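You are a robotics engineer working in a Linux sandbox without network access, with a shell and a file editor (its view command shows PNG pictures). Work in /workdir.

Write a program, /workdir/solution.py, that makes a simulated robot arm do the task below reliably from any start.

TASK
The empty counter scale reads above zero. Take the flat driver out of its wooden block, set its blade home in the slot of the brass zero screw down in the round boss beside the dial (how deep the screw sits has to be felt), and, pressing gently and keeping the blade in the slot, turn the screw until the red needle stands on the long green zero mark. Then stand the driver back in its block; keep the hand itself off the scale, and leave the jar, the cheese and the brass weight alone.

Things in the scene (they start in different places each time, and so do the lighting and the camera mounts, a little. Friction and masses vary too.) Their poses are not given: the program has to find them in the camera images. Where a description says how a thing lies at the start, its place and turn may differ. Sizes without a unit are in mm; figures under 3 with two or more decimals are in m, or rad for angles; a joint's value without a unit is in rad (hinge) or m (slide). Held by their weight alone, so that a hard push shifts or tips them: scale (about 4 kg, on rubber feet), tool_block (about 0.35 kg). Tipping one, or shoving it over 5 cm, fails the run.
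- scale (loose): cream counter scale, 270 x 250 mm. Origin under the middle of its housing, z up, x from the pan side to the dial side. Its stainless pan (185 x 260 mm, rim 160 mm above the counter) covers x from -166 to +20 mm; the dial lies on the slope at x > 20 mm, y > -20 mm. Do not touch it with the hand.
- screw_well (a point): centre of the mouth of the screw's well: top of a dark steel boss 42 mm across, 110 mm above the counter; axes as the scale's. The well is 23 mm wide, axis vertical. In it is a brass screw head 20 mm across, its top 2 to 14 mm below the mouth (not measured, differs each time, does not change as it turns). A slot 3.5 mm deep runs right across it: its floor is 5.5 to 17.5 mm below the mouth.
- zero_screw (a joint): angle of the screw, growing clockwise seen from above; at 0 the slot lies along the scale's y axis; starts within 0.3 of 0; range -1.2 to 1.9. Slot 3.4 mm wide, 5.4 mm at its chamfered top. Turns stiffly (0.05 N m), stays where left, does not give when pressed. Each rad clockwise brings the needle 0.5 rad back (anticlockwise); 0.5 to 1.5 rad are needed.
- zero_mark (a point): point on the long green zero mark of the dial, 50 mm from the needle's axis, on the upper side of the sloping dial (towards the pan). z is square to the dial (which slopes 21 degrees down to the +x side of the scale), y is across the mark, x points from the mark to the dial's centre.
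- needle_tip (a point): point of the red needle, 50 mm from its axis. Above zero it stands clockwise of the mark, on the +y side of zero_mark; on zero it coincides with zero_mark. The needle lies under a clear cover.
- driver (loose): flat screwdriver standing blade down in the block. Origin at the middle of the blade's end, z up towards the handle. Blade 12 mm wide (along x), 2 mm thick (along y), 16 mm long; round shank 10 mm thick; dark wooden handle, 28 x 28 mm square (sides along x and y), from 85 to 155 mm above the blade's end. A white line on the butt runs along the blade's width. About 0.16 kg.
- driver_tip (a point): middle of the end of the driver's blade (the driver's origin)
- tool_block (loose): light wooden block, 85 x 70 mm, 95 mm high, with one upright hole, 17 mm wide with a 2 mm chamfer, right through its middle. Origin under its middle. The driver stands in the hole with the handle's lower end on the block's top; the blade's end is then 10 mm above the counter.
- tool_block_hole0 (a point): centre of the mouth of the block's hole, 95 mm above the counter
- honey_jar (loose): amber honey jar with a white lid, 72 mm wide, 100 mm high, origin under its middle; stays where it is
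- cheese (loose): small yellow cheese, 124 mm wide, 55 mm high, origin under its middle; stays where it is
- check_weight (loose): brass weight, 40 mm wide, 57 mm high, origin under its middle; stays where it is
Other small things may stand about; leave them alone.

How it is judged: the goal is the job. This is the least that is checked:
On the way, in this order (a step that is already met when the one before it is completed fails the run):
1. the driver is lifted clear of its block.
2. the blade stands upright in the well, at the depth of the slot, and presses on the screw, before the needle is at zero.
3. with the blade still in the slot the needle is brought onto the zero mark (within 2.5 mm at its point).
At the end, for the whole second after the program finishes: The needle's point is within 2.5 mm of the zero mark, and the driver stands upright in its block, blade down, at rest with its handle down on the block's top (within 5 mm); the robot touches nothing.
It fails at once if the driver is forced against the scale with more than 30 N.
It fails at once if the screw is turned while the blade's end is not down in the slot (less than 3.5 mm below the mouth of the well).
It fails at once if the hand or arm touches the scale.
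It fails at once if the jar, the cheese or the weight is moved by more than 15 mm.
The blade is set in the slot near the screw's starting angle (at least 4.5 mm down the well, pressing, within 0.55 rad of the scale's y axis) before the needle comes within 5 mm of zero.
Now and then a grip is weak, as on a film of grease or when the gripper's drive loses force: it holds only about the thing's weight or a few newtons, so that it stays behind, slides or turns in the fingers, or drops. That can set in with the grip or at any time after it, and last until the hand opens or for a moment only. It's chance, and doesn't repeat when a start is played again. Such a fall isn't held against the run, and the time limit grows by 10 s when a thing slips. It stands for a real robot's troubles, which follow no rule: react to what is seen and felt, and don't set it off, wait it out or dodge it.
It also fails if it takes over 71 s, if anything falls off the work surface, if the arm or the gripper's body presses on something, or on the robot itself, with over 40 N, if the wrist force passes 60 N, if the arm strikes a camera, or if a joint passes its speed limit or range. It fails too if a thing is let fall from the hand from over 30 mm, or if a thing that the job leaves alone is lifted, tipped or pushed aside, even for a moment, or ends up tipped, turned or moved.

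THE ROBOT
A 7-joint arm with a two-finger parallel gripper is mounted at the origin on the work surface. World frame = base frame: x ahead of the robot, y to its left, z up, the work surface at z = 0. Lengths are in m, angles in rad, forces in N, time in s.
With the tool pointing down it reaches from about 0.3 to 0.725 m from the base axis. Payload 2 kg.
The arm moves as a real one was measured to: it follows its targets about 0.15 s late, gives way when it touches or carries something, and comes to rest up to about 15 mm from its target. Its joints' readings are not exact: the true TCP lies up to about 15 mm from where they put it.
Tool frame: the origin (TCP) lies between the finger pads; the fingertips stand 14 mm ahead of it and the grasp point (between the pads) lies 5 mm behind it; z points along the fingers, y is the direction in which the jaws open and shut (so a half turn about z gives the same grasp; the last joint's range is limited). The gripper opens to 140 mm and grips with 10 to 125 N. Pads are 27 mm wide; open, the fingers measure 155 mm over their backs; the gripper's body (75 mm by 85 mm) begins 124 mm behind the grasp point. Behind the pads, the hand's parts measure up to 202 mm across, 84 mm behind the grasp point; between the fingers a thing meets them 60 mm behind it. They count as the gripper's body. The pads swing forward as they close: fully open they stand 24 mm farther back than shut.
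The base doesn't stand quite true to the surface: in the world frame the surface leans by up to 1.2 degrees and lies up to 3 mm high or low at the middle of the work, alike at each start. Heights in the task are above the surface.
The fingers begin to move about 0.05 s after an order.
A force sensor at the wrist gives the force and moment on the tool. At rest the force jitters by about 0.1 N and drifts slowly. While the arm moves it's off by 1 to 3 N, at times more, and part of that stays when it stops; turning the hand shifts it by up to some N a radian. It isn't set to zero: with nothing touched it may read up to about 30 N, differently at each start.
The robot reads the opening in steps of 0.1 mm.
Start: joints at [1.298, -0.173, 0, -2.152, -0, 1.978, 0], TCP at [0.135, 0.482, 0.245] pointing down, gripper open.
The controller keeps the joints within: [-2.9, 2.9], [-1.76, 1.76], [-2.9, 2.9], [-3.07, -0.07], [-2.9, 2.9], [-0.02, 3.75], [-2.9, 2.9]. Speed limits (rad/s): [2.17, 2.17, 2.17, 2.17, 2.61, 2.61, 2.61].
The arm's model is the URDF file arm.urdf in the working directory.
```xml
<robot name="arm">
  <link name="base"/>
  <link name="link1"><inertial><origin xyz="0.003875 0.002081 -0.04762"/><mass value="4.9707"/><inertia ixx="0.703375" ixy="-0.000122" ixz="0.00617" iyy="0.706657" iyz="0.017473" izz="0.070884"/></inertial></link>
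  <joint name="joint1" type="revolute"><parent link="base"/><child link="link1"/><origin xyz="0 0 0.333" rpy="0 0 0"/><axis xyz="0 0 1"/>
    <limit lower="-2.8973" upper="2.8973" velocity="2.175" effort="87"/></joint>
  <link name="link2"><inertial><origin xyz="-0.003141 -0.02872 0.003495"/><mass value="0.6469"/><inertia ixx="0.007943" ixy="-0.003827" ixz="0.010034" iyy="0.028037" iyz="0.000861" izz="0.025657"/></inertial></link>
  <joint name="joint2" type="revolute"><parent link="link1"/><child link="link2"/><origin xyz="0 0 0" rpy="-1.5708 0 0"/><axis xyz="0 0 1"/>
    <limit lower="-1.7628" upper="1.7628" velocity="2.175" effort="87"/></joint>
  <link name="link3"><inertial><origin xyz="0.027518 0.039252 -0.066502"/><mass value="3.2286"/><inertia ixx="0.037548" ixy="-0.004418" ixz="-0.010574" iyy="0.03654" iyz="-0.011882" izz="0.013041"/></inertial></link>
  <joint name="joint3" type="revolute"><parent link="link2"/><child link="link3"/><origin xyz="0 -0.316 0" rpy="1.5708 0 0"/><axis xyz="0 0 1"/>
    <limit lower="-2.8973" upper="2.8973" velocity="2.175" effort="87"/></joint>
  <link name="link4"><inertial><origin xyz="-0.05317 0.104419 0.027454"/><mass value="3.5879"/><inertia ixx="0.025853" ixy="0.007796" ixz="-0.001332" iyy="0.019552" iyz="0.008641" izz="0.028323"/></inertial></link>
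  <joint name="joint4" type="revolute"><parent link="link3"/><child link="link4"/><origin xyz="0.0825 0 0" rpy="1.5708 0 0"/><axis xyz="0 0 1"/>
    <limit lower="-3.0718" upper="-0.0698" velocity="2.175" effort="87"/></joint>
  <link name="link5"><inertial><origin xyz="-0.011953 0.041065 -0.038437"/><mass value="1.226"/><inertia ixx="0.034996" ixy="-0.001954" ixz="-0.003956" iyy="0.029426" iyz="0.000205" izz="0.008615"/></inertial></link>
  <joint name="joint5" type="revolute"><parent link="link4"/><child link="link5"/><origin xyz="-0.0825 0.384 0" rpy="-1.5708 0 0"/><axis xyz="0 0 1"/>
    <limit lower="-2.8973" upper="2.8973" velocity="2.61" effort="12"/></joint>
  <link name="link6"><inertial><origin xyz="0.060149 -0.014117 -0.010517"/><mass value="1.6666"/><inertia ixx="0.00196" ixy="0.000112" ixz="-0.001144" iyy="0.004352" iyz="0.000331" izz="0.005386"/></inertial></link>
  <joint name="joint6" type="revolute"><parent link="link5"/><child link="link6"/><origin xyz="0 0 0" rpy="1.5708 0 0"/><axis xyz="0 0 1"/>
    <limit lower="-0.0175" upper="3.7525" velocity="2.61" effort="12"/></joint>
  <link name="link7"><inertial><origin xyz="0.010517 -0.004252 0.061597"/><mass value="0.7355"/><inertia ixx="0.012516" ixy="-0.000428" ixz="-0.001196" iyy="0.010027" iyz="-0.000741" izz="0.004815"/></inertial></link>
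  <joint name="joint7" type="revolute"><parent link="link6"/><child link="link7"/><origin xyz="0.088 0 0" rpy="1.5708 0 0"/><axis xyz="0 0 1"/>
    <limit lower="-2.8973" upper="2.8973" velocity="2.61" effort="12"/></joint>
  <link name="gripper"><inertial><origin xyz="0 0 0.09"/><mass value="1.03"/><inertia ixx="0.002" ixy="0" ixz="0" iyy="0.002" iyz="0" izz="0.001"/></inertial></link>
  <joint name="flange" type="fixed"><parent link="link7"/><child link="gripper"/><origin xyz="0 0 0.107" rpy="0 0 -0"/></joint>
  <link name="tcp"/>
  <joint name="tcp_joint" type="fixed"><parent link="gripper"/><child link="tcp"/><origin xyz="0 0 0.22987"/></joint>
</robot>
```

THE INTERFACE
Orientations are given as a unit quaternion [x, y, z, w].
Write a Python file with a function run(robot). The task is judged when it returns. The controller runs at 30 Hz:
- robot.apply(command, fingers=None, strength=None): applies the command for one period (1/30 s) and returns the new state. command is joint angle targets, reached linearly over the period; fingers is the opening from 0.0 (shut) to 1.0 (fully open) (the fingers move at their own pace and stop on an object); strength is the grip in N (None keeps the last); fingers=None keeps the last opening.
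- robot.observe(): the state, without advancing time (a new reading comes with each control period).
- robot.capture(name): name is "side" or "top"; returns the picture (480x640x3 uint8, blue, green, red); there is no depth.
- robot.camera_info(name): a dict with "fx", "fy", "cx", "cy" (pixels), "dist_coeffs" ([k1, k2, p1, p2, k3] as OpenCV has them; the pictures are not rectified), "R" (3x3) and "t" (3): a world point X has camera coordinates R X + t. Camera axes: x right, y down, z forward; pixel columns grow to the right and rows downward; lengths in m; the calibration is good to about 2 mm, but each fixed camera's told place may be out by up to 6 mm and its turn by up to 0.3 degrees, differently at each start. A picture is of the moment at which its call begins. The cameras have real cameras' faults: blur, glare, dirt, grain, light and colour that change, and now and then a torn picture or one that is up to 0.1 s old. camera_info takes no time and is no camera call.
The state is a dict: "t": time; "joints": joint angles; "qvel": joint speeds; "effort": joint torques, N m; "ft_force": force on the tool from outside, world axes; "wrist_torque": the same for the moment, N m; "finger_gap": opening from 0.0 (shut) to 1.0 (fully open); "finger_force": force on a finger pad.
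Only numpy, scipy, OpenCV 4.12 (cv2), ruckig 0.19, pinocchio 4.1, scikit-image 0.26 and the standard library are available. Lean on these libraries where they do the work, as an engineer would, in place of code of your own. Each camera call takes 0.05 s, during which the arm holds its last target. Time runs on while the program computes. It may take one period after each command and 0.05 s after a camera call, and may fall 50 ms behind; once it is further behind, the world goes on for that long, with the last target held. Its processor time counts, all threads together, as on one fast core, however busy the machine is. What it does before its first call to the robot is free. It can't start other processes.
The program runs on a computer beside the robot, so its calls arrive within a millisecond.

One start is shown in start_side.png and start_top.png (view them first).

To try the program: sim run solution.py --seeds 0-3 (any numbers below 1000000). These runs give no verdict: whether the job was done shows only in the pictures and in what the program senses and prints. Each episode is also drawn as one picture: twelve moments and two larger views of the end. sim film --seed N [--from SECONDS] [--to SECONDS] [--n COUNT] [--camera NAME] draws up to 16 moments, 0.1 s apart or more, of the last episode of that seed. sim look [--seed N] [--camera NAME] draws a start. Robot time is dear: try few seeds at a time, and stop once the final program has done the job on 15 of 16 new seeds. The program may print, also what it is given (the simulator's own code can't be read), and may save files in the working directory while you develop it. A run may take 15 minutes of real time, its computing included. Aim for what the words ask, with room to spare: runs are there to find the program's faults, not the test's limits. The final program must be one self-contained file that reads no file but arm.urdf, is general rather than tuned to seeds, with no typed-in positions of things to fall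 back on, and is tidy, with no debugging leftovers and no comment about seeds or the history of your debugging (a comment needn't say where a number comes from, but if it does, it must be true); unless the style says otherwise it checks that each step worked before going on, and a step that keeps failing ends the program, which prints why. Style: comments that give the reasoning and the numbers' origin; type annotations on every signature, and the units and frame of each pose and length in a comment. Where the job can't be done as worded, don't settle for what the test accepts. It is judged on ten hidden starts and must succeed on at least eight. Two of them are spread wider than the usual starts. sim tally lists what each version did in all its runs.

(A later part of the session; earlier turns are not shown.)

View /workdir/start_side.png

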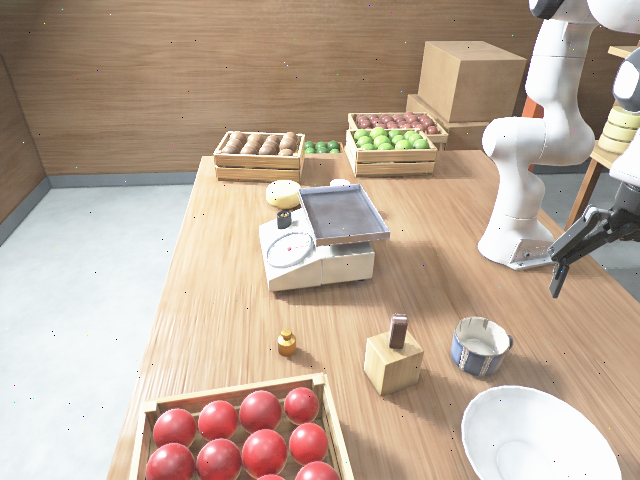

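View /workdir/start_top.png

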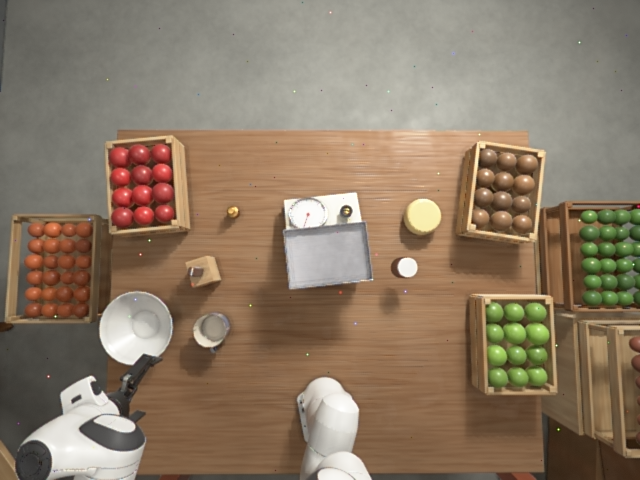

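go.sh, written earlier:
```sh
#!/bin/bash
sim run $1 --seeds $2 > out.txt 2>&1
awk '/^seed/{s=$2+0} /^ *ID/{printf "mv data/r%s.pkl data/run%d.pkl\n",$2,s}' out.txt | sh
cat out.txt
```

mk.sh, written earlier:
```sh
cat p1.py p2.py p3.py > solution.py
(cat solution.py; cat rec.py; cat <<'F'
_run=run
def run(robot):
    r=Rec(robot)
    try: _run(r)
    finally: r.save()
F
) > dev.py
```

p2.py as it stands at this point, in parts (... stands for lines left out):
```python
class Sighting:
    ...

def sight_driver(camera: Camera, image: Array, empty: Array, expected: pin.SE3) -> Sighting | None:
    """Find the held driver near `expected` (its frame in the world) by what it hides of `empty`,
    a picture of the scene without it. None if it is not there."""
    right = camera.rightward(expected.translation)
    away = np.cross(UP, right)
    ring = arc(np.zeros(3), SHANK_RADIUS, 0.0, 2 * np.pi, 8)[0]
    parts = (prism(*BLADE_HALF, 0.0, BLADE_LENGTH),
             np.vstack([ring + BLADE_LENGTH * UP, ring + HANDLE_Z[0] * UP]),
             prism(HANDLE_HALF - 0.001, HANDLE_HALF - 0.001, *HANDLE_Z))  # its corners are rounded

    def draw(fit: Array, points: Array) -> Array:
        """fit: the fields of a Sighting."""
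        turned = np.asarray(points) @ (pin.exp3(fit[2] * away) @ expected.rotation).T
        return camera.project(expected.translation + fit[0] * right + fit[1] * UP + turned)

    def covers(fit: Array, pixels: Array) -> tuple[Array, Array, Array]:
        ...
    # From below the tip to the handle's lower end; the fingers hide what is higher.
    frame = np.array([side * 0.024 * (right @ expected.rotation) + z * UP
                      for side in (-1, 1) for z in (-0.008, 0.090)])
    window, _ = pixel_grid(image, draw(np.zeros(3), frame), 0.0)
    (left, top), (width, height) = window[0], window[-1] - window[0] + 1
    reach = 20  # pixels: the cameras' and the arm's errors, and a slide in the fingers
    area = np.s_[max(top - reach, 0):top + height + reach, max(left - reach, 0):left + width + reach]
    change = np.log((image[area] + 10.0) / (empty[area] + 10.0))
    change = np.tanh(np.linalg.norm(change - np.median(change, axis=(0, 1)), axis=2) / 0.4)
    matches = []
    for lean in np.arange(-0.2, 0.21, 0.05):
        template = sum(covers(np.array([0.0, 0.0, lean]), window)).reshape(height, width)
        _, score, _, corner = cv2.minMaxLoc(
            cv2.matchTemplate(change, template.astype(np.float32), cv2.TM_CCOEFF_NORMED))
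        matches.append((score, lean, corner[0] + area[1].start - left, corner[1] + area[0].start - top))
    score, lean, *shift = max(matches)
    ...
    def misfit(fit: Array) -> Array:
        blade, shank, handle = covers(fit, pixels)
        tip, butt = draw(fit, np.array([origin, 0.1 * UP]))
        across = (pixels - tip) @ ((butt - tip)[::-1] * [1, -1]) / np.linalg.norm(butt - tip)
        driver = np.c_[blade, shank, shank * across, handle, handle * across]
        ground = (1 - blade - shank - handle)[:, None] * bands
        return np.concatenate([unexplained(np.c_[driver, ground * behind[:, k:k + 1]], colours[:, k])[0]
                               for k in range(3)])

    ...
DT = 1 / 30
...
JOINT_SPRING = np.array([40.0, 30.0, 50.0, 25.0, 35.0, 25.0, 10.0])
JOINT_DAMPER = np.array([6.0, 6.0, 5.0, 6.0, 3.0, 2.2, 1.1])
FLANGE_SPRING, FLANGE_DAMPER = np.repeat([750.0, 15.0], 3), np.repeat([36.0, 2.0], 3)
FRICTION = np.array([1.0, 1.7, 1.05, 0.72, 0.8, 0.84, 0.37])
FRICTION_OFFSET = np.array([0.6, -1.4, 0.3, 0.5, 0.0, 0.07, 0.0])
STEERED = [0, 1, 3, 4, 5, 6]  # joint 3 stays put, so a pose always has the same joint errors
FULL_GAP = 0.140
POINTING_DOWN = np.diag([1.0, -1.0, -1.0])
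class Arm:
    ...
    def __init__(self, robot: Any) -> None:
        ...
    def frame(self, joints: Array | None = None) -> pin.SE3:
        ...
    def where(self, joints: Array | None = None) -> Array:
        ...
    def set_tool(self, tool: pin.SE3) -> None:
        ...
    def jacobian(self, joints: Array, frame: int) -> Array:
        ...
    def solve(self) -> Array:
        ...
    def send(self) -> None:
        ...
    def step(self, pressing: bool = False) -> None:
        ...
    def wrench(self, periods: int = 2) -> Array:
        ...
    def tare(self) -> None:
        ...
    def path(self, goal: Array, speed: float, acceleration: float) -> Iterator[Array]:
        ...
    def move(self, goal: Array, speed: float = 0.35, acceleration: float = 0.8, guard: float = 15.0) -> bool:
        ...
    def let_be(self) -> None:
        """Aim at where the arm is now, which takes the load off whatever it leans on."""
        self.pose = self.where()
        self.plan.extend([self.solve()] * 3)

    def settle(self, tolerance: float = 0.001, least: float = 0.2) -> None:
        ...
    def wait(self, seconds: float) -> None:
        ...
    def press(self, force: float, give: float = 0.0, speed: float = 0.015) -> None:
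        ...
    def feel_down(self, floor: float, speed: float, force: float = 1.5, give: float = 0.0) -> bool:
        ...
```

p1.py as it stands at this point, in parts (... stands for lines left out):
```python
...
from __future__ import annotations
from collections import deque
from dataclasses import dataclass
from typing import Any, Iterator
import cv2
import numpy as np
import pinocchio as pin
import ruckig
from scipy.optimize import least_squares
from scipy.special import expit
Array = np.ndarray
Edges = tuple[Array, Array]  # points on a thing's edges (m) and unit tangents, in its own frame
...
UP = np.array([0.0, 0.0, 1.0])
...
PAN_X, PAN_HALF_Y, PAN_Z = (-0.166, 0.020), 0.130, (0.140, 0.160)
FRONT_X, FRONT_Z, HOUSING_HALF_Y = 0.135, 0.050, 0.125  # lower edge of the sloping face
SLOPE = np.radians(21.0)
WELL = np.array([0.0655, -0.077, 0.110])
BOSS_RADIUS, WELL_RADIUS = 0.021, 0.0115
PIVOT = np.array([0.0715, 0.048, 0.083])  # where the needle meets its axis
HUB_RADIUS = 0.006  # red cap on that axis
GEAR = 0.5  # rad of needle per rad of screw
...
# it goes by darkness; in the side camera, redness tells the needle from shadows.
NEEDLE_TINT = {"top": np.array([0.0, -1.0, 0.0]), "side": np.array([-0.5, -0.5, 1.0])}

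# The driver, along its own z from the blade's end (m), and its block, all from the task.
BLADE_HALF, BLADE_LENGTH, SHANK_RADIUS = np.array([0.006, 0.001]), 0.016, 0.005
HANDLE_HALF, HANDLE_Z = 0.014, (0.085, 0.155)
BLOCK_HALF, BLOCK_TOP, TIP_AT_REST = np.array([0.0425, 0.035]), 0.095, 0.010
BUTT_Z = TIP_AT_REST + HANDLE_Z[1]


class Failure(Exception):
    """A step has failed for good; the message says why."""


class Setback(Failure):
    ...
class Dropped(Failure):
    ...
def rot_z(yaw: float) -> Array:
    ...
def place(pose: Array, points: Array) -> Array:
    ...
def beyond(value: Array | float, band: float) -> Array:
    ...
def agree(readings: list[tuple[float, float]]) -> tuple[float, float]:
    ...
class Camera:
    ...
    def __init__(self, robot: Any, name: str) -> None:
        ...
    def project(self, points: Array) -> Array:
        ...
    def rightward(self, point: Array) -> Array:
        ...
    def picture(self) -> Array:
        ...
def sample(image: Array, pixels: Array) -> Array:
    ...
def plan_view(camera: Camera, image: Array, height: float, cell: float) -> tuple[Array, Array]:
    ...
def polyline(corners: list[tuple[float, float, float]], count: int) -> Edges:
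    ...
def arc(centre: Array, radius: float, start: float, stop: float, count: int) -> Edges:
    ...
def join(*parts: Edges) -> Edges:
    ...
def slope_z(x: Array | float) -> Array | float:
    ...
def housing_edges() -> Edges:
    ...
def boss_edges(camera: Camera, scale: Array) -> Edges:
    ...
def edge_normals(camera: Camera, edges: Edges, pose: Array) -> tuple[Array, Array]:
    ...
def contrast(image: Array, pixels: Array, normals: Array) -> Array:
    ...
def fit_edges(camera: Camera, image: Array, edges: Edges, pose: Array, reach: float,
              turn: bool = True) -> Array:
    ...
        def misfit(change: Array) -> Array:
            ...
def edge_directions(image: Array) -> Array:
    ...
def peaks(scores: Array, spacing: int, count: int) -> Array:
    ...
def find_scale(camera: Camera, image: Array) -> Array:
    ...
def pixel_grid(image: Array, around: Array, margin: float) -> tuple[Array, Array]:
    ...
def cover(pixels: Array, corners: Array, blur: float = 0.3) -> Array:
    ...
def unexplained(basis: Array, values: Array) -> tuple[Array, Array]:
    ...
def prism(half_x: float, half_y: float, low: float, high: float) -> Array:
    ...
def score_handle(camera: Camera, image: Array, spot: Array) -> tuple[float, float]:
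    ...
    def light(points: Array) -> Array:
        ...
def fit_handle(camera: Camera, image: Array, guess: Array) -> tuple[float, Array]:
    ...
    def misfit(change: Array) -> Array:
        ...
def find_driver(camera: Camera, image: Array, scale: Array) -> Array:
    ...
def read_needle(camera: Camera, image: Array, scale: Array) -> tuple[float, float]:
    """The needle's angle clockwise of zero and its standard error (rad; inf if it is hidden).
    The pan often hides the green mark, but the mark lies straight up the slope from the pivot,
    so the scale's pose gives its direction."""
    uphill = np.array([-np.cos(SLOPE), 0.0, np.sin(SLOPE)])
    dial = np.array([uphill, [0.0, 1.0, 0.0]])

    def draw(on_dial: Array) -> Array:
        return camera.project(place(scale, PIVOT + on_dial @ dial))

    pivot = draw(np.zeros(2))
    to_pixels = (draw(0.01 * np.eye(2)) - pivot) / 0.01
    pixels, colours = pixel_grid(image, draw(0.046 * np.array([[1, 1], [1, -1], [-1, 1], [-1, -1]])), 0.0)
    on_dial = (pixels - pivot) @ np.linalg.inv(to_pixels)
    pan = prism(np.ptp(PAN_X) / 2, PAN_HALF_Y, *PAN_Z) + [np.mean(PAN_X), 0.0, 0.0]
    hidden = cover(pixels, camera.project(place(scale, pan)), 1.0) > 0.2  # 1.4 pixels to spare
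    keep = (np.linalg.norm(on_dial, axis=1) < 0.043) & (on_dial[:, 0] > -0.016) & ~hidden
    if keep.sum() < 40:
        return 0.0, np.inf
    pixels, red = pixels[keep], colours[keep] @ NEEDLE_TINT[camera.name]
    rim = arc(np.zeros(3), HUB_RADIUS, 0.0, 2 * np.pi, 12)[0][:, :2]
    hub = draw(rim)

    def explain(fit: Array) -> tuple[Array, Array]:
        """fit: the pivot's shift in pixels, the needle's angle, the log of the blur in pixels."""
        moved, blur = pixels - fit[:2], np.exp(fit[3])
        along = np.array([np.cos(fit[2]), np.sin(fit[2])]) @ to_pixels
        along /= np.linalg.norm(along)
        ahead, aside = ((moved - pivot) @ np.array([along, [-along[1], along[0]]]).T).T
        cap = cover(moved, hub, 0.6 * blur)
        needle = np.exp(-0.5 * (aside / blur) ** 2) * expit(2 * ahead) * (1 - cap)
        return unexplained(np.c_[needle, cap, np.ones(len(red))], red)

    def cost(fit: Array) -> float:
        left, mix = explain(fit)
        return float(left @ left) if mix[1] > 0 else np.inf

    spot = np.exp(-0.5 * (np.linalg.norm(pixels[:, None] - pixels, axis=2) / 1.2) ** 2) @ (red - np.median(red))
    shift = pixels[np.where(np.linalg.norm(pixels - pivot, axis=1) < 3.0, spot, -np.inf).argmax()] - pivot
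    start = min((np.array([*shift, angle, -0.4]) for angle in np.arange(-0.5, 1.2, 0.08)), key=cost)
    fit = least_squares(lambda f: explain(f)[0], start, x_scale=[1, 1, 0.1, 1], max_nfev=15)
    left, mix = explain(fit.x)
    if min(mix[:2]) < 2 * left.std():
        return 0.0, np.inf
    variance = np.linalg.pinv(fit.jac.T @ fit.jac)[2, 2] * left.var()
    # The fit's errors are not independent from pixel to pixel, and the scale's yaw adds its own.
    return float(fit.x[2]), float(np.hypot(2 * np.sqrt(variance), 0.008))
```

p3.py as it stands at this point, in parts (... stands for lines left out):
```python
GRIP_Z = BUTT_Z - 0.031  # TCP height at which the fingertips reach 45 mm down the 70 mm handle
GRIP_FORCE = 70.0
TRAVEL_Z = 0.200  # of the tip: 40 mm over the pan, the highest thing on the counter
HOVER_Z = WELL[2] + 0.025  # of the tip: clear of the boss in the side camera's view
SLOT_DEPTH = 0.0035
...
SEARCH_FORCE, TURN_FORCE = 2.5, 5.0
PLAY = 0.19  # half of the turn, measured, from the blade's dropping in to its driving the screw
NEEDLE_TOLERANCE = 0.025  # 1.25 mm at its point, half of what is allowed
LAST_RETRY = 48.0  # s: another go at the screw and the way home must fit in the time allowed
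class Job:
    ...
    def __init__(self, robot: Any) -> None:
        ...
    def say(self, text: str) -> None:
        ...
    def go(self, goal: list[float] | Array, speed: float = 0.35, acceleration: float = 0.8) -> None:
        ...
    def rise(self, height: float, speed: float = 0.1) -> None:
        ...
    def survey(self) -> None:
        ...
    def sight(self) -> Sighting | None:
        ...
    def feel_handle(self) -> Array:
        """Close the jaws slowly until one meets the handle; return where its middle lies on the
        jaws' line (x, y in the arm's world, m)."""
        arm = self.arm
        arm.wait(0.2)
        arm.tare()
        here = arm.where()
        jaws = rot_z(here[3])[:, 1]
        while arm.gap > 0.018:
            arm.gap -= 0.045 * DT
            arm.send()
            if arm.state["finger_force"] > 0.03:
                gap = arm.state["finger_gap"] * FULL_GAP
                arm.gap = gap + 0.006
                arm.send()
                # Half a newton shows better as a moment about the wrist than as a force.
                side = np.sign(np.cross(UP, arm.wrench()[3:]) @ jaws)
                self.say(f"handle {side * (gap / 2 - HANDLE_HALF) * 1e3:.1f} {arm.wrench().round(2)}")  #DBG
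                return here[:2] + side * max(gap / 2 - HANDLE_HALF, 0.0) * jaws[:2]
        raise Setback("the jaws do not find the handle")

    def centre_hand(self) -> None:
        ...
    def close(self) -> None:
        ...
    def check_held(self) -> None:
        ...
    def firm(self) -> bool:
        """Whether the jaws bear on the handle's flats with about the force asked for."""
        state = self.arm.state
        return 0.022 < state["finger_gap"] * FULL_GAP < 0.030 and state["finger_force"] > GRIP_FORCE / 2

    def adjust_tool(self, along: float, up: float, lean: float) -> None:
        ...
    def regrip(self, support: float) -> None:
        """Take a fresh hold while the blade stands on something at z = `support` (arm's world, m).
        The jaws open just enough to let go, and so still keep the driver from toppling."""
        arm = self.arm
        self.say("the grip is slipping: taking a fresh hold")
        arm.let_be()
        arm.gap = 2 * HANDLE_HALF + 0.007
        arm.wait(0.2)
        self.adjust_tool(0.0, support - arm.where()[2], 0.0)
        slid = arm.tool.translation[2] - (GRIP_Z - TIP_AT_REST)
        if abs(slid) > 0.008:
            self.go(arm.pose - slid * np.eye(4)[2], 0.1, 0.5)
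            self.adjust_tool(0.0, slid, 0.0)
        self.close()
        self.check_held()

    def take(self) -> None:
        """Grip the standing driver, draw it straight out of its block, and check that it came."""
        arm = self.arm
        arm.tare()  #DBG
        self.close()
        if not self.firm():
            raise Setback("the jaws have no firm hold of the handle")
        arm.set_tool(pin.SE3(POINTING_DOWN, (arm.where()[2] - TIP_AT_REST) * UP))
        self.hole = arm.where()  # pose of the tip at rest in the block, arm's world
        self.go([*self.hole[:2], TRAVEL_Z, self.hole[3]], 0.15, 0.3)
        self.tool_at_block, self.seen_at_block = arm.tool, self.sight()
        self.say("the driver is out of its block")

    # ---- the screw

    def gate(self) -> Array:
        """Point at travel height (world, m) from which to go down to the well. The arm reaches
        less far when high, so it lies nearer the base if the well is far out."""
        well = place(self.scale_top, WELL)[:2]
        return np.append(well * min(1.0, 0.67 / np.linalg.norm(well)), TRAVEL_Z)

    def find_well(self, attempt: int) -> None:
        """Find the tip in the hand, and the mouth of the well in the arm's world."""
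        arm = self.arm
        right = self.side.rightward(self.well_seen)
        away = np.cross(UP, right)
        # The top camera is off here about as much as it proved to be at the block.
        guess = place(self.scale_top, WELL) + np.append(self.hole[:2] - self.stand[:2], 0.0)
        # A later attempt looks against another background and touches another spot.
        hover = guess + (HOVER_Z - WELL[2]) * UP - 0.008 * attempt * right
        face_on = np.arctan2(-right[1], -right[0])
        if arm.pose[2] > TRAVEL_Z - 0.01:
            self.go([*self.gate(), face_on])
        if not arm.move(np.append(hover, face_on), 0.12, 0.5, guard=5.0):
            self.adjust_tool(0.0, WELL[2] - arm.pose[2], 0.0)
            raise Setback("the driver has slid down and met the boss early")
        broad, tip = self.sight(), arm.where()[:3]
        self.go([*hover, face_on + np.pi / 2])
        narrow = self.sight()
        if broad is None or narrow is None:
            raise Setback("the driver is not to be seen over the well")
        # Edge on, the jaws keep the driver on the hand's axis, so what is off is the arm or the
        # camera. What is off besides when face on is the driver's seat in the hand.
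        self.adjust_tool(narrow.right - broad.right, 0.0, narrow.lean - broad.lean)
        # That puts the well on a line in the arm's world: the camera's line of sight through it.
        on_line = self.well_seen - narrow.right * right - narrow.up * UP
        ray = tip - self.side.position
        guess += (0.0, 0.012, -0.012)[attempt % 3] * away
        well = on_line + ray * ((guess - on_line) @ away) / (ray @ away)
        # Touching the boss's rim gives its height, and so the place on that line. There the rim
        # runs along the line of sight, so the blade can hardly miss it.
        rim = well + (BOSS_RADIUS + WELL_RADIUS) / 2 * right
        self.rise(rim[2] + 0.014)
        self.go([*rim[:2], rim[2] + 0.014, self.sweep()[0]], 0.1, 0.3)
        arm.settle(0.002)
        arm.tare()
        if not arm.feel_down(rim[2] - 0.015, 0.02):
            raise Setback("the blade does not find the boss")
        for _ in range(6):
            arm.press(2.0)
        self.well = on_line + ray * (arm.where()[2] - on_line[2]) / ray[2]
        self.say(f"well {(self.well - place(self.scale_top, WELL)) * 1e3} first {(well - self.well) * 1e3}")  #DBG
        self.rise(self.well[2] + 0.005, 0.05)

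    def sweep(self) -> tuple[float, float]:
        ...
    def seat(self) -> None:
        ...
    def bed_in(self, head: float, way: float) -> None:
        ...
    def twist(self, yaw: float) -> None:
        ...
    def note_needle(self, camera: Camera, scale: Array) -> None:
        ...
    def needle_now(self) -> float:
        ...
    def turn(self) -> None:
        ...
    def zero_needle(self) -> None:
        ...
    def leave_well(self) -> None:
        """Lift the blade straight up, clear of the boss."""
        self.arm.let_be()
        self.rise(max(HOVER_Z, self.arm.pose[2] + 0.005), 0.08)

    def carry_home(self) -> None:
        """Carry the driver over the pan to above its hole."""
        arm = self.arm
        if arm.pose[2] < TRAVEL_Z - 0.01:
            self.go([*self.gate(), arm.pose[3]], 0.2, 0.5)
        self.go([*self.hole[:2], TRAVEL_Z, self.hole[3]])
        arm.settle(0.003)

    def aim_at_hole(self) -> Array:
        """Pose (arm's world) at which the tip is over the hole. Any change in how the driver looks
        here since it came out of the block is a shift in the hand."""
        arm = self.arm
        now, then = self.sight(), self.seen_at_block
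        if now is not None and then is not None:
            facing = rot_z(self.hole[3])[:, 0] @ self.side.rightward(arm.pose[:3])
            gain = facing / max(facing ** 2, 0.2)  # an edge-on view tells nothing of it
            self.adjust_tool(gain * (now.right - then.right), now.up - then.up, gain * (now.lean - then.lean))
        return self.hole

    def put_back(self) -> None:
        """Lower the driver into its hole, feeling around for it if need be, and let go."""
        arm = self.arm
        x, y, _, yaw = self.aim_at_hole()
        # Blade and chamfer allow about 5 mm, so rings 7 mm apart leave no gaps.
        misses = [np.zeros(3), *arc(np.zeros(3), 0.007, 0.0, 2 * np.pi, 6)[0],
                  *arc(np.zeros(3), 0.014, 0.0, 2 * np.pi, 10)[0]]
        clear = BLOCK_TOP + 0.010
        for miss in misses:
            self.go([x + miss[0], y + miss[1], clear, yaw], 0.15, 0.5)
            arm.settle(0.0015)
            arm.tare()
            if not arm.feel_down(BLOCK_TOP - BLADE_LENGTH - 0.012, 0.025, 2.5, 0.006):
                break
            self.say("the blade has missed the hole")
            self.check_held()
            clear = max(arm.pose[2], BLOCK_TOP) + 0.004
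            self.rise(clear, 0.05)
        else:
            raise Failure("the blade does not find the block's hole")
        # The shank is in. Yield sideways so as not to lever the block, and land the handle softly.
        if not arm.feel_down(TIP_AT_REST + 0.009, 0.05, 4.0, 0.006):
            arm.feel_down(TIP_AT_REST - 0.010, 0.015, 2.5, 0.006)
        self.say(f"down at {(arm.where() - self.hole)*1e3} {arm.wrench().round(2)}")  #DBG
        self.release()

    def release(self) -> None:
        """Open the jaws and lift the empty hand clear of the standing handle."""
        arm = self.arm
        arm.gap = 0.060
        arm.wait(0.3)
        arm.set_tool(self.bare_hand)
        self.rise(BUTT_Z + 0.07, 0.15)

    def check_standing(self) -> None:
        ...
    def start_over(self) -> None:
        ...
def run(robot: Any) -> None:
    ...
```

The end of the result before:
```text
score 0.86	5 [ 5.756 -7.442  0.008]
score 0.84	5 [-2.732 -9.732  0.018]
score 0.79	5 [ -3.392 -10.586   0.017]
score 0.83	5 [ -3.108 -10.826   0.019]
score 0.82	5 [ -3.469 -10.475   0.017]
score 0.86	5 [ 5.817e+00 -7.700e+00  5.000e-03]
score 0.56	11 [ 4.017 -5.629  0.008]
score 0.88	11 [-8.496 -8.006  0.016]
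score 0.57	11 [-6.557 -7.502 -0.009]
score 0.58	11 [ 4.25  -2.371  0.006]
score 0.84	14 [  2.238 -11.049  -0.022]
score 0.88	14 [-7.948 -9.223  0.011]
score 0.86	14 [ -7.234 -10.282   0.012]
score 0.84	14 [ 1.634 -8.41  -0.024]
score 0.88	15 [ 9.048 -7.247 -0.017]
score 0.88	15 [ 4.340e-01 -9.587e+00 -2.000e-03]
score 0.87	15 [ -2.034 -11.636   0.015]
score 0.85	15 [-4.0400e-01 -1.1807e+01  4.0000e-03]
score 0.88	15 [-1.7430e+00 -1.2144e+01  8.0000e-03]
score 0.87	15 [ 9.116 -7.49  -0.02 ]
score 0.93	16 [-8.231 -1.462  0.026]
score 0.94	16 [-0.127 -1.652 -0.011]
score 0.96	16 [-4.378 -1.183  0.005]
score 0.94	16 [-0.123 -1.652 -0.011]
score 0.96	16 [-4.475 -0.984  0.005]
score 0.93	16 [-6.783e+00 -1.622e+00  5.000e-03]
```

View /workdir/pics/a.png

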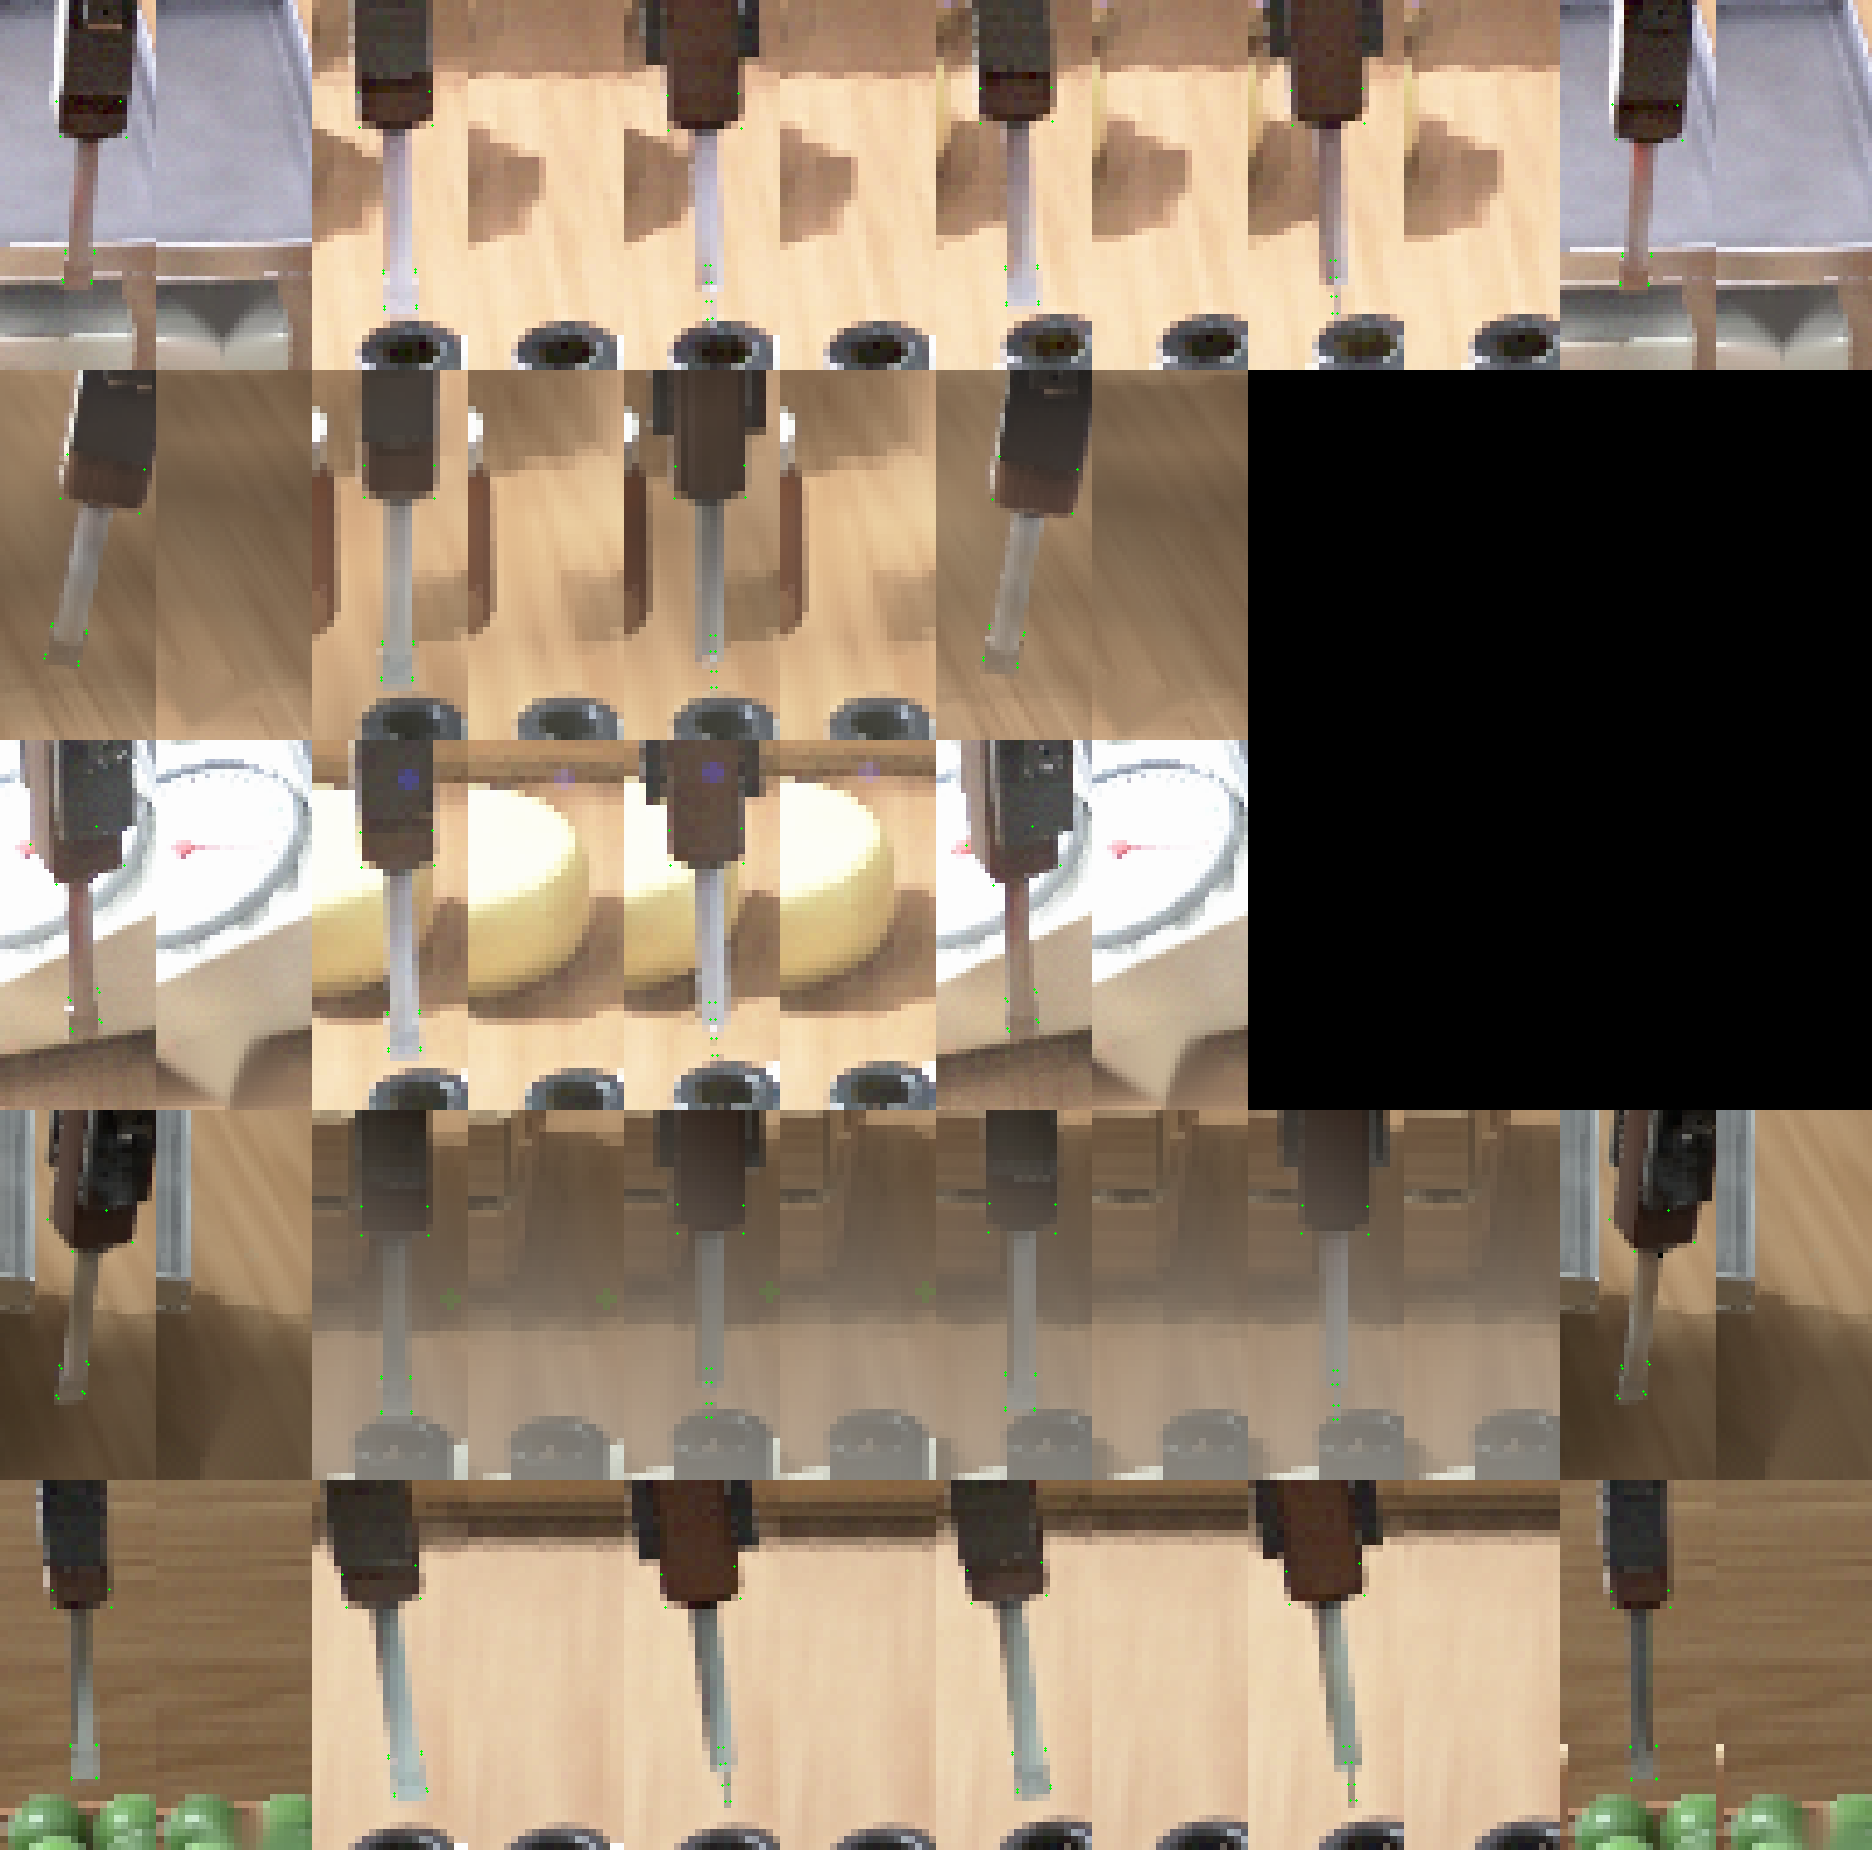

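```bash
cd /workdir; export OMP_NUM_THREADS=1 OPENBLAS_NUM_THREADS=1; python3 - <<'E'
def rep(s,a,b):
    assert a in s,a
    return s.replace(a,b)
s=open('p2.py').read()
s=rep(s,'''    parts = (prism(*BLADE_HALF, 0.0, BLADE_LENGTH),
             np.vstack([ring + BLADE_LENGTH * UP, ring + HANDLE_Z[0] * UP]),
             prism(HANDLE_HALF - 0.001, HANDLE_HALF - 0.001, *HANDLE_Z))  # its corners are rounded
''','''    full, cut = HANDLE_HALF, HANDLE_HALF - ROUNDING
    parts = (prism(*BLADE_HALF, 0.0, BLADE_LENGTH),
             np.vstack([ring + SHOULDER_Z * UP, ring + HANDLE_Z[0] * UP]),
             np.vstack([prism(cut, cut, *HANDLE_Z), prism(full, cut, HANDLE_Z[0] + ROUNDING, HANDLE_Z[1]),
                        prism(cut, full, HANDLE_Z[0] + ROUNDING, HANDLE_Z[1])]))
''')
s=rep(s,'''    change = np.log((image[area] + 10.0) / (empty[area] + 10.0))
    change = np.tanh(np.linalg.norm(change - np.median(change, axis=(0, 1)), axis=2) / 0.4)
''','''    # A flickering lamp lays bands across the picture, so each row is matched in brightness.
    gain = np.median((image + 10.0)[area[0], ::8] / (empty + 10.0)[area[0], ::8], axis=1, keepdims=True)
    empty = empty.copy()
    empty[area[0]] *= gain
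    change = np.log((image[area] + 10.0) / (empty[area] + 10.0))
    change = np.tanh(np.linalg.norm(change - np.median(change, axis=(0, 1)), axis=2) / 0.4)
''')
s=rep(s,"driver = np.c_[blade, shank, shank * across, handle, handle * across]","driver = np.c_[blade, shank, shank * across, shank * rows, shank * rows ** 2, handle, handle * across]")
s=rep(s,'''        """Aim at where the arm is now, which takes the load off whatever it leans on."""
        self.pose = self.where()
        self.plan.extend([self.solve()] * 3)
''','''        """Aim at where the arm is now, which takes the load off whatever it leans on."""
        self.pose = self.where()
        self.plan.extend([self.solve()] * 3)
        self.step()
''')
s+='''
    def feel_between(self, axis: Array, reach: float) -> None:
        """Touch the wall on each side along the level unit vector `axis` (world), each at most
        `reach` m away, and go to the middle. A push on the tip shows best as a moment."""
        walls = []
        self.tare()
        for way in (axis, -axis):
            for _ in range(round((1 + len(walls)) * reach / (0.012 * DT))):
                self.pose[:3] += 0.012 * DT * way
                self.step()
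                if np.cross(UP, self.wrench()[3:]) @ way < -0.2:  # N m, about 0.6 N
                    break
            walls.append(self.where()[:3] @ axis)
        self.move(self.pose + np.append((np.mean(walls) - self.pose[:3] @ axis) * axis, 0.0), 0.05, 0.2)
        print("walls", np.ptp(walls))  #DBG
        self.settle()
'''
open('p2.py','w').write(s)
s=open('p1.py').read()
s=rep(s,"BUTT_Z = TIP","SHOULDER_Z, ROUNDING = 0.013, 0.003  # the shank's lower end and the handle's edges, as seen\nBUTT_Z = TIP")
s=rep(s,"2 * np.sqrt(variance), 0.008","2 * np.sqrt(variance), 0.012")
open('p1.py','w').write(s)
s=open('p3.py').read()
a=s.index("        while arm.gap > 0.018:");b=s.index("        raise Setback(\"the jaws do not find")
s=s[:a]+'''        touch, push = None, 0.0
        while arm.gap > 0.018:
            arm.gap -= 0.045 * DT
            arm.send()
            gap = arm.state["finger_gap"] * FULL_GAP
            # Half a newton shows better as a moment about the wrist (N m) than as a force.
            moment = np.cross(UP, arm.wrench(1)[3:]) @ jaws
            if touch is None and (arm.state["finger_force"] > 0.005 or abs(moment) > 0.1):
                touch = gap
            if touch is not None:
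                push += moment  # the handle gives way in jerks, so one reading may not tell the side
                if abs(push) > 0.15 or gap < 2 * HANDLE_HALF + 0.001:
                    arm.gap = touch + 0.006
                    self.say(f"handle {np.sign(push) * (touch / 2 - HANDLE_HALF) * 1e3:.1f} {push:.2f} {(touch-gap)*500:.1f}")  #DBG
                    return here[:2] + np.sign(push) * max(touch / 2 - HANDLE_HALF, 0.0) * jaws[:2]
'''+s[b:]
s=rep(s,'''        arm.let_be()
        arm.gap = 2 * HANDLE_HALF + 0.007
''','''        arm.let_be()
        arm.settle()
        arm.gap = 2 * HANDLE_HALF + 0.007
''')
s=rep(s,"> GRIP_FORCE / 2","> 0.75 * GRIP_FORCE")
a=s.index("    def take(self)");b=s.index("    # ---- the screw")
s=s[:a]+'''    def take(self) -> None:
        """Grip the standing driver, draw it straight out of its block, and check that it came."""
        arm = self.arm
        self.close()
        arm.set_tool(pin.SE3(POINTING_DOWN, (arm.where()[2] - TIP_AT_REST) * UP))
        self.hole = arm.where()  # pose of the tip at rest in the block, arm's world
        for _ in range(3):
            if self.draw_out():
                self.seen_at_block = self.sight()
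                self.say("the driver is out of its block")
                return
            self.check_held()
            self.lower()
            self.regrip(TIP_AT_REST)
        raise Setback("the jaws get no firm hold of the handle")

    def draw_out(self) -> bool:
        """Lift the driver to travel height. Returns False, with the shank still in the hole, if
        the grip fails on the way."""
        arm = self.arm
        for arm.pose in arm.path(np.array([*self.hole[:2], TRAVEL_Z, self.hole[3]]), 0.15, 0.3):
            arm.step()
            if arm.pose[2] < BLOCK_TOP - 0.025 and not self.firm():
                arm.let_be()
                return False
        return True

'''+s[b:]
s=rep(s,"narrow.right * right - narrow.up * UP","narrow.right * right - broad.up * UP")
s=rep(s,'''        guess += (0.0, 0.012, -0.012)[attempt % 3] * away
        well = on_line + ray * ((guess - on_line) @ away) / (ray @ away)
''','''        ray /= ray @ away
        # The top camera hints at the place on that line, and so does the well's known height,
        # unless the two disagree so much that the driver must have slid in the fingers.
        by_place, by_height = (guess - on_line) @ away, (WELL[2] - on_line[2]) / ray[2]
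        along = by_place if abs(by_place - by_height) > 0.022 else (by_place + by_height) / 2
        well = on_line + ray * (along + (0.0, 0.010, -0.010)[attempt % 3])
''')
a=s.index("    def put_back");b=s.index("    def release")
s=s[:a]+'''    def enter_hole(self) -> bool:
        """Feel down from just over the block; True once the shank is in the hole."""
        arm = self.arm
        arm.settle(0.0015)
        arm.tare()
        inside = BLOCK_TOP - BLADE_LENGTH - 0.010
        if not arm.feel_down(inside, 0.025, 2.5, 0.006):
            return True
        if arm.pose[2] > BLOCK_TOP - 0.006:
            return False
        self.say("the shank has caught on the hole's edge: centring the blade by touch")
        self.rise(arm.pose[2] + 0.003, 0.05)
        arm.settle()
        arm.feel_between(rot_z(arm.pose[3])[:, 1], 0.010)
        return not arm.feel_down(inside, 0.025, 2.5, 0.006)

    def lower(self) -> None:
        """With the shank in the hole, land the handle softly on the block, yielding sideways so as
        not to lever it."""
        arm = self.arm
        arm.feel_down(TIP_AT_REST + 0.012, 0.05, 4.0, 0.006)
        arm.feel_down(TIP_AT_REST - 0.012, 0.015, 2.5, 0.006)
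        self.say(f"down at {(arm.where() - self.hole)*1e3} {arm.wrench().round(2)}")  #DBG

    def put_back(self) -> None:
        """Stand the driver in its hole, feeling around for that if need be, and let go."""
        arm = self.arm
        self.correct_for_slip()
        # The blade goes in if it is within 4 mm along its width and 6 mm across it (m, its frame).
        misses = sorted(((0.006 * i, 0.008 * j, 0.0) for i in range(-2, 3) for j in range(-1, 2)),
                        key=lambda miss: np.hypot(1.5 * miss[0], miss[1]))
        clear = BLOCK_TOP + 0.010
        for miss in misses:
            self.go([*place(self.hole, miss)[:2], clear, self.hole[3]], 0.15, 0.5)
            if self.enter_hole():
                self.lower()
                self.release()
                return
            self.say("the blade has missed the hole")
            self.check_held()
            clear = max(arm.pose[2], BLOCK_TOP) + 0.004
            self.rise(clear, 0.05)
        raise Failure("the blade does not find the block's hole")

'''+s[b:]
s=rep(s,'''    def aim_at_hole(self) -> Array:
        """Pose (arm's world) at which the tip is over the hole. Any change in how the driver looks
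        here since it came out of the block is a shift in the hand."""''','''    def correct_for_slip(self) -> None:
        """Above the hole: any change in how the driver looks here since it came out of the block
        is a shift in the hand."""''')
s=rep(s,"        return self.hole\n","")
open('p3.py','w').write(s)
E
sh mk.sh; python3 sv.py 5 11 14 15 16 | paste - -
cp dev.py dev_cal.py; cat >> dev_cal.py <<'E'
def seat(self):
    arm=self.arm;first,last=self.sweep()
    self.go([*self.well[:2], self.well[2] + 0.004, np.pi/2], 0.05, 0.2);arm.settle(.0007);arm.tare()
    arm.feel_down(self.well[2]-.02,.015);d=self.well[2]-arm.where()[2];self.rise(arm.pose[2]+.001,.02);arm.settle()
    arm.feel_between(np.array([0,1.,0]),.011);y=arm.pose[1];arm.feel_between(np.array([1.,0,0]),.013)
    raise Failure('CAL depth %.1f  felt-seen x %.1f y %.1f'%(d*1e3,(arm.pose[0]-self.well[0])*1e3,(y-self.well[1])*1e3))
Job.seat=seat
E
./go.sh dev_cal.py 11,15,16,0,7,8 | grep -v -e drawn -e score
```

```text
score 0.86	5 [ 5.579 -8.748  0.012]
score 0.84	5 [ -2.879 -10.7     0.017]
score 0.78	5 [ -3.633 -10.709   0.02 ]
score 0.82	5 [ -2.592 -11.41    0.016]
score 0.82	5 [-2.486e+00 -1.125e+01  7.000e-03]
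score 0.87	5 [ 5.826e+00 -8.783e+00  6.000e-03]
score 0.89	11 [ 4.603e+00 -6.580e+00 -5.000e-03]
score 0.93	11 [-8.647 -8.284  0.012]
score 0.92	11 [-7.723e+00 -7.955e+00 -2.000e-03]
score 0.85	11 [ 4.326e+00 -6.227e+00  1.000e-03]
score 0.83	14 [  1.936 -12.754  -0.017]
score 0.87	14 [ -8.073 -10.034   0.02 ]
score 0.86	14 [ -7.33  -10.413   0.014]
score 0.83	14 [  1.64  -10.106  -0.024]
score 0.86	15 [ 9.034 -8.727 -0.017]
score 0.87	15 [ 5.290e-01 -9.084e+00 -5.000e-03]
score 0.87	15 [-1.7730e+00 -1.1084e+01  8.0000e-03]
score 0.87	15 [-3.0100e-01 -1.1865e+01  2.0000e-03]
score 0.87	15 [-1.5230e+00 -1.1515e+01  2.0000e-03]
score 0.85	15 [ 9.036 -8.829 -0.017]
score 0.94	16 [-8.081 -1.684  0.027]
score 0.95	16 [-0.021 -2.278 -0.009]
score 0.96	16 [-4.18  -1.637  0.006]
score 0.95	16 [ 0.035 -2.499 -0.011]
score 0.97	16 [-4.479 -1.62   0.006]
score 0.94	16 [-6.814e+00 -1.809e+00  6.000e-03]
seed 11: ran (28.44 s, 0.49 s of it while the program computed)
  peaks (forces smoothed over 0.04 s; joint_speed as a share of its limit): {'wrist_N': 3.38, 'joint_speed': 0.57}
  printed:
      0.8 s  scale at [ 0.45   0.045  0.    -0.23 ], driver at [ 0.335  0.422  0.01  -0.458], needle 0.43 rad above zero
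      4.5 s  handle -13.3 -0.26 0.7
      7.7 s  handle 3.3 0.25 2.2
      8.2 s  gripped [13.61341205 -2.78531756]
     10.9 s  [ 5.326 -6.237 -0.008] [ 0.37 -0.18 -2.19  0.01 -0.02 -0.  ]
     10.9 s  the driver is out of its block
     14.2 s  [-8.331 -8.261  0.022] [ 0.14 -0.1  -1.75 -0.06  0.02  0.01]
     16.3 s  [-7.774e+00 -7.580e+00 -3.000e-03] [ 0.64 -0.62 -2.06 -0.15 -0.11  0.01]
     18.7 s  well [ 7.30271424 -7.6965268   2.89471812] first [-0.01087543 -0.08183742 -0.04897148]
    walls 0.02075844604458915
    walls 0.0004457977556083792
     27.0 s  giving up: CAL depth 11.7  felt-seen x 0.4 y -0.3
    ID 733286
seed 15: ran (29.45 s, 0.43 s of it while the program computed)
  peaks (forces smoothed over 0.04 s; joint_speed as a share of its limit): {'wrist_N': 2.54, 'joint_speed': 0.57}
  printed:
      0.8 s  scale at [ 0.519 -0.04   0.    -0.236], driver at [0.415 0.262 0.01  0.156], needle 0.39 rad above zero
      5.1 s  handle -3.5 -0.25 0.0
      8.2 s  handle -6.2 -0.73 3.7
      9.2 s  gripped [ 4.93724066 -5.22149103]
     11.8 s  [ 9.377 -8.638 -0.014] [ 0.04 -0.16 -1.62 -0.01  0.01  0.  ]
     11.8 s  the driver is out of its block
     15.1 s  [ 3.7900e-01 -1.0892e+01  1.0000e-03] [ 0.02 -0.39 -1.45 -0.01  0.01 -0.02]
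     17.2 s  [-6.3200e-01 -1.1273e+01 -1.0000e-03] [-0.22  0.19 -1.57 -0.06 -0.01  0.05]
     19.6 s  well [ -1.23607109 -10.43871048   3.40846456] first [-0.02588271 -0.37609994 -0.20114326]
    walls 0.011677409748586387
    walls 0.01827621482107611
     28.1 s  giving up: CAL depth 8.9  felt-seen x 0.2 y -2.6
    ID 390872
seed 16: ran (29.46 s, 0.44 s of it while the program computed)
  peaks (forces smoothed over 0.04 s; joint_speed as a share of its limit): {'wrist_N': 3.26, 'joint_speed': 0.58}
  printed:
      0.9 s  scale at [ 0.65   0.091  0.    -0.092], driver at [ 0.5   -0.386  0.01  -0.057], needle 0.58 rad above zero
      7.0 s  handle -1.2 -0.18 0.7
     10.1 s  handle -3.3 -0.44 0.0
     10.9 s  gripped [ 2.19519233 -3.25103992]
     13.6 s  [-8.638 -2.268  0.047] [ 0.25 -0.16 -1.64 -0.05 -0.01  0.  ]
     13.6 s  the driver is out of its block
     16.8 s  [ 0.323 -2.194 -0.011] [-0.09 -0.33 -1.56 -0.07 -0.04  0.01]
     18.9 s  [-3.032e+00 -9.520e-01 -3.000e-03] [ 0.67 -0.64 -1.62 -0.09 -0.29 -0.01]
     21.4 s  well [ 9.29245904 -5.29147004 -3.00666755] first [-0.35703462  3.98864565  2.33979897]
    walls 0.012336897704692389
    walls 0.0016659945759099903
     28.2 s  giving up: CAL depth 10.0  felt-seen x -0.1 y -4.1
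    ID 141195
seed 0: ran (27.99 s, 0.71 s of it while the program computed)
  peaks (forces smoothed over 0.04 s; joint_speed as a share of its limit): {'wrist_N': 2.96, 'joint_speed': 0.57}
  printed:
      1.2 s  scale at [ 0.57   0.076  0.    -0.243], driver at [ 0.525 -0.286  0.01   0.326], needle 0.63 rad above zero
      6.9 s  handle 3.5 0.29 0.0
      9.8 s  handle -4.7 -0.30 0.0
     10.7 s  gripped [-1.24316856 -6.48802772]
     13.4 s  [-3.932 -9.794 -0.039] [-0.04 -0.19 -1.88 -0.03  0.    0.  ]
     13.4 s  the driver is out of its block
     16.1 s  [  1.079 -10.863  -0.017] [ 0.05 -0.34 -1.6  -0.01  0.01  0.01]
     18.3 s  [ 1.3100e-01 -1.1115e+01 -1.0000e-02] [-1.28  0.79 -1.6   0.03 -0.12 -0.01]
     20.8 s  well [  0.57401216 -10.3404968   -2.72404861] first [0.05832195 4.0355093  2.42837307]
    walls 0.0021953745615243755
    walls 0.0005964218406012689
     26.7 s  giving up: CAL depth 16.8  felt-seen x 0.9 y 4.2
    ID 480583
seed 7: ran (30.05 s, 0.43 s of it while the program computed)
  peaks (forces smoothed over 0.04 s; joint_speed as a share of its limit): {'wrist_N': 2.92, 'joint_speed': 0.58}
  printed:
      0.9 s  scale at [ 0.451  0.113  0.    -0.13 ], driver at [ 0.538 -0.383  0.01  -0.215], needle 0.50 rad above zero
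      7.2 s  handle -0.1 0.13 0.0
     10.0 s  handle -8.5 -0.26 0.7
     11.3 s  gripped [-1.42067907 -8.04200311]
     14.0 s  [-8.424 -2.43  -0.019] [-0.14 -0.2  -1.63 -0.03 -0.    0.  ]
     14.0 s  the driver is out of its block
     17.2 s  [ 1.271 -3.37  -0.021] [-0.06 -0.27 -1.41 -0.03 -0.03  0.01]
     19.3 s  [-1.215 -3.1   -0.015] [ 0.09  0.31 -1.78 -0.07 -0.12  0.08]
     21.9 s  well [ 2.78899722 -7.60765397 -5.59575409] first [0.54077885 4.48695966 2.81009315]
    walls 0.01240810989593599
    walls 0.0008182148972369907
     28.8 s  giving up: CAL depth 15.8  felt-seen x 0.2 y -1.2
    ID 740537
seed 8: ran (29.27 s, 0.16 s of it while the program computed)
  peaks (forces smoothed over 0.04 s; joint_speed as a share of its limit): {'wrist_N': 3.46, 'joint_speed': 0.58}
  printed:
      0.7 s  scale at [0.52 0.03 0.   0.15], driver at [ 0.409  0.263  0.01  -0.587], needle 0.61 rad above zero
      4.8 s  handle -6.5 -0.30 0.0
      8.0 s  handle 1.0 0.17 0.7
      8.6 s  gripped [ 6.23671881 -2.41667003]
     11.2 s  [ 8.106e+00 -2.199e+00 -4.000e-03] [-0.03  0.12 -1.93 -0.01 -0.01 -0.  ]
     11.2 s  the driver is out of its block
     14.1 s  [ 1.652 -3.835  0.013] [-0.34 -0.09 -1.72 -0.09  0.03 -0.01]
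     16.2 s  [ 1.653e+00 -3.726e+00 -1.000e-03] [ 0.37 -1.62 -1.82 -0.21 -0.08  0.01]
     18.8 s  well [ 0.95822081 -6.5286567   2.83470397] first [-0.02261837 -0.47476895 -0.2739139 ]
    walls 0.012052582060431555
    walls 0.01847404725685875
     28.0 s  giving up: CAL depth 6.9  felt-seen x 0.1 y -2.5
    ID 133943
6 run
```

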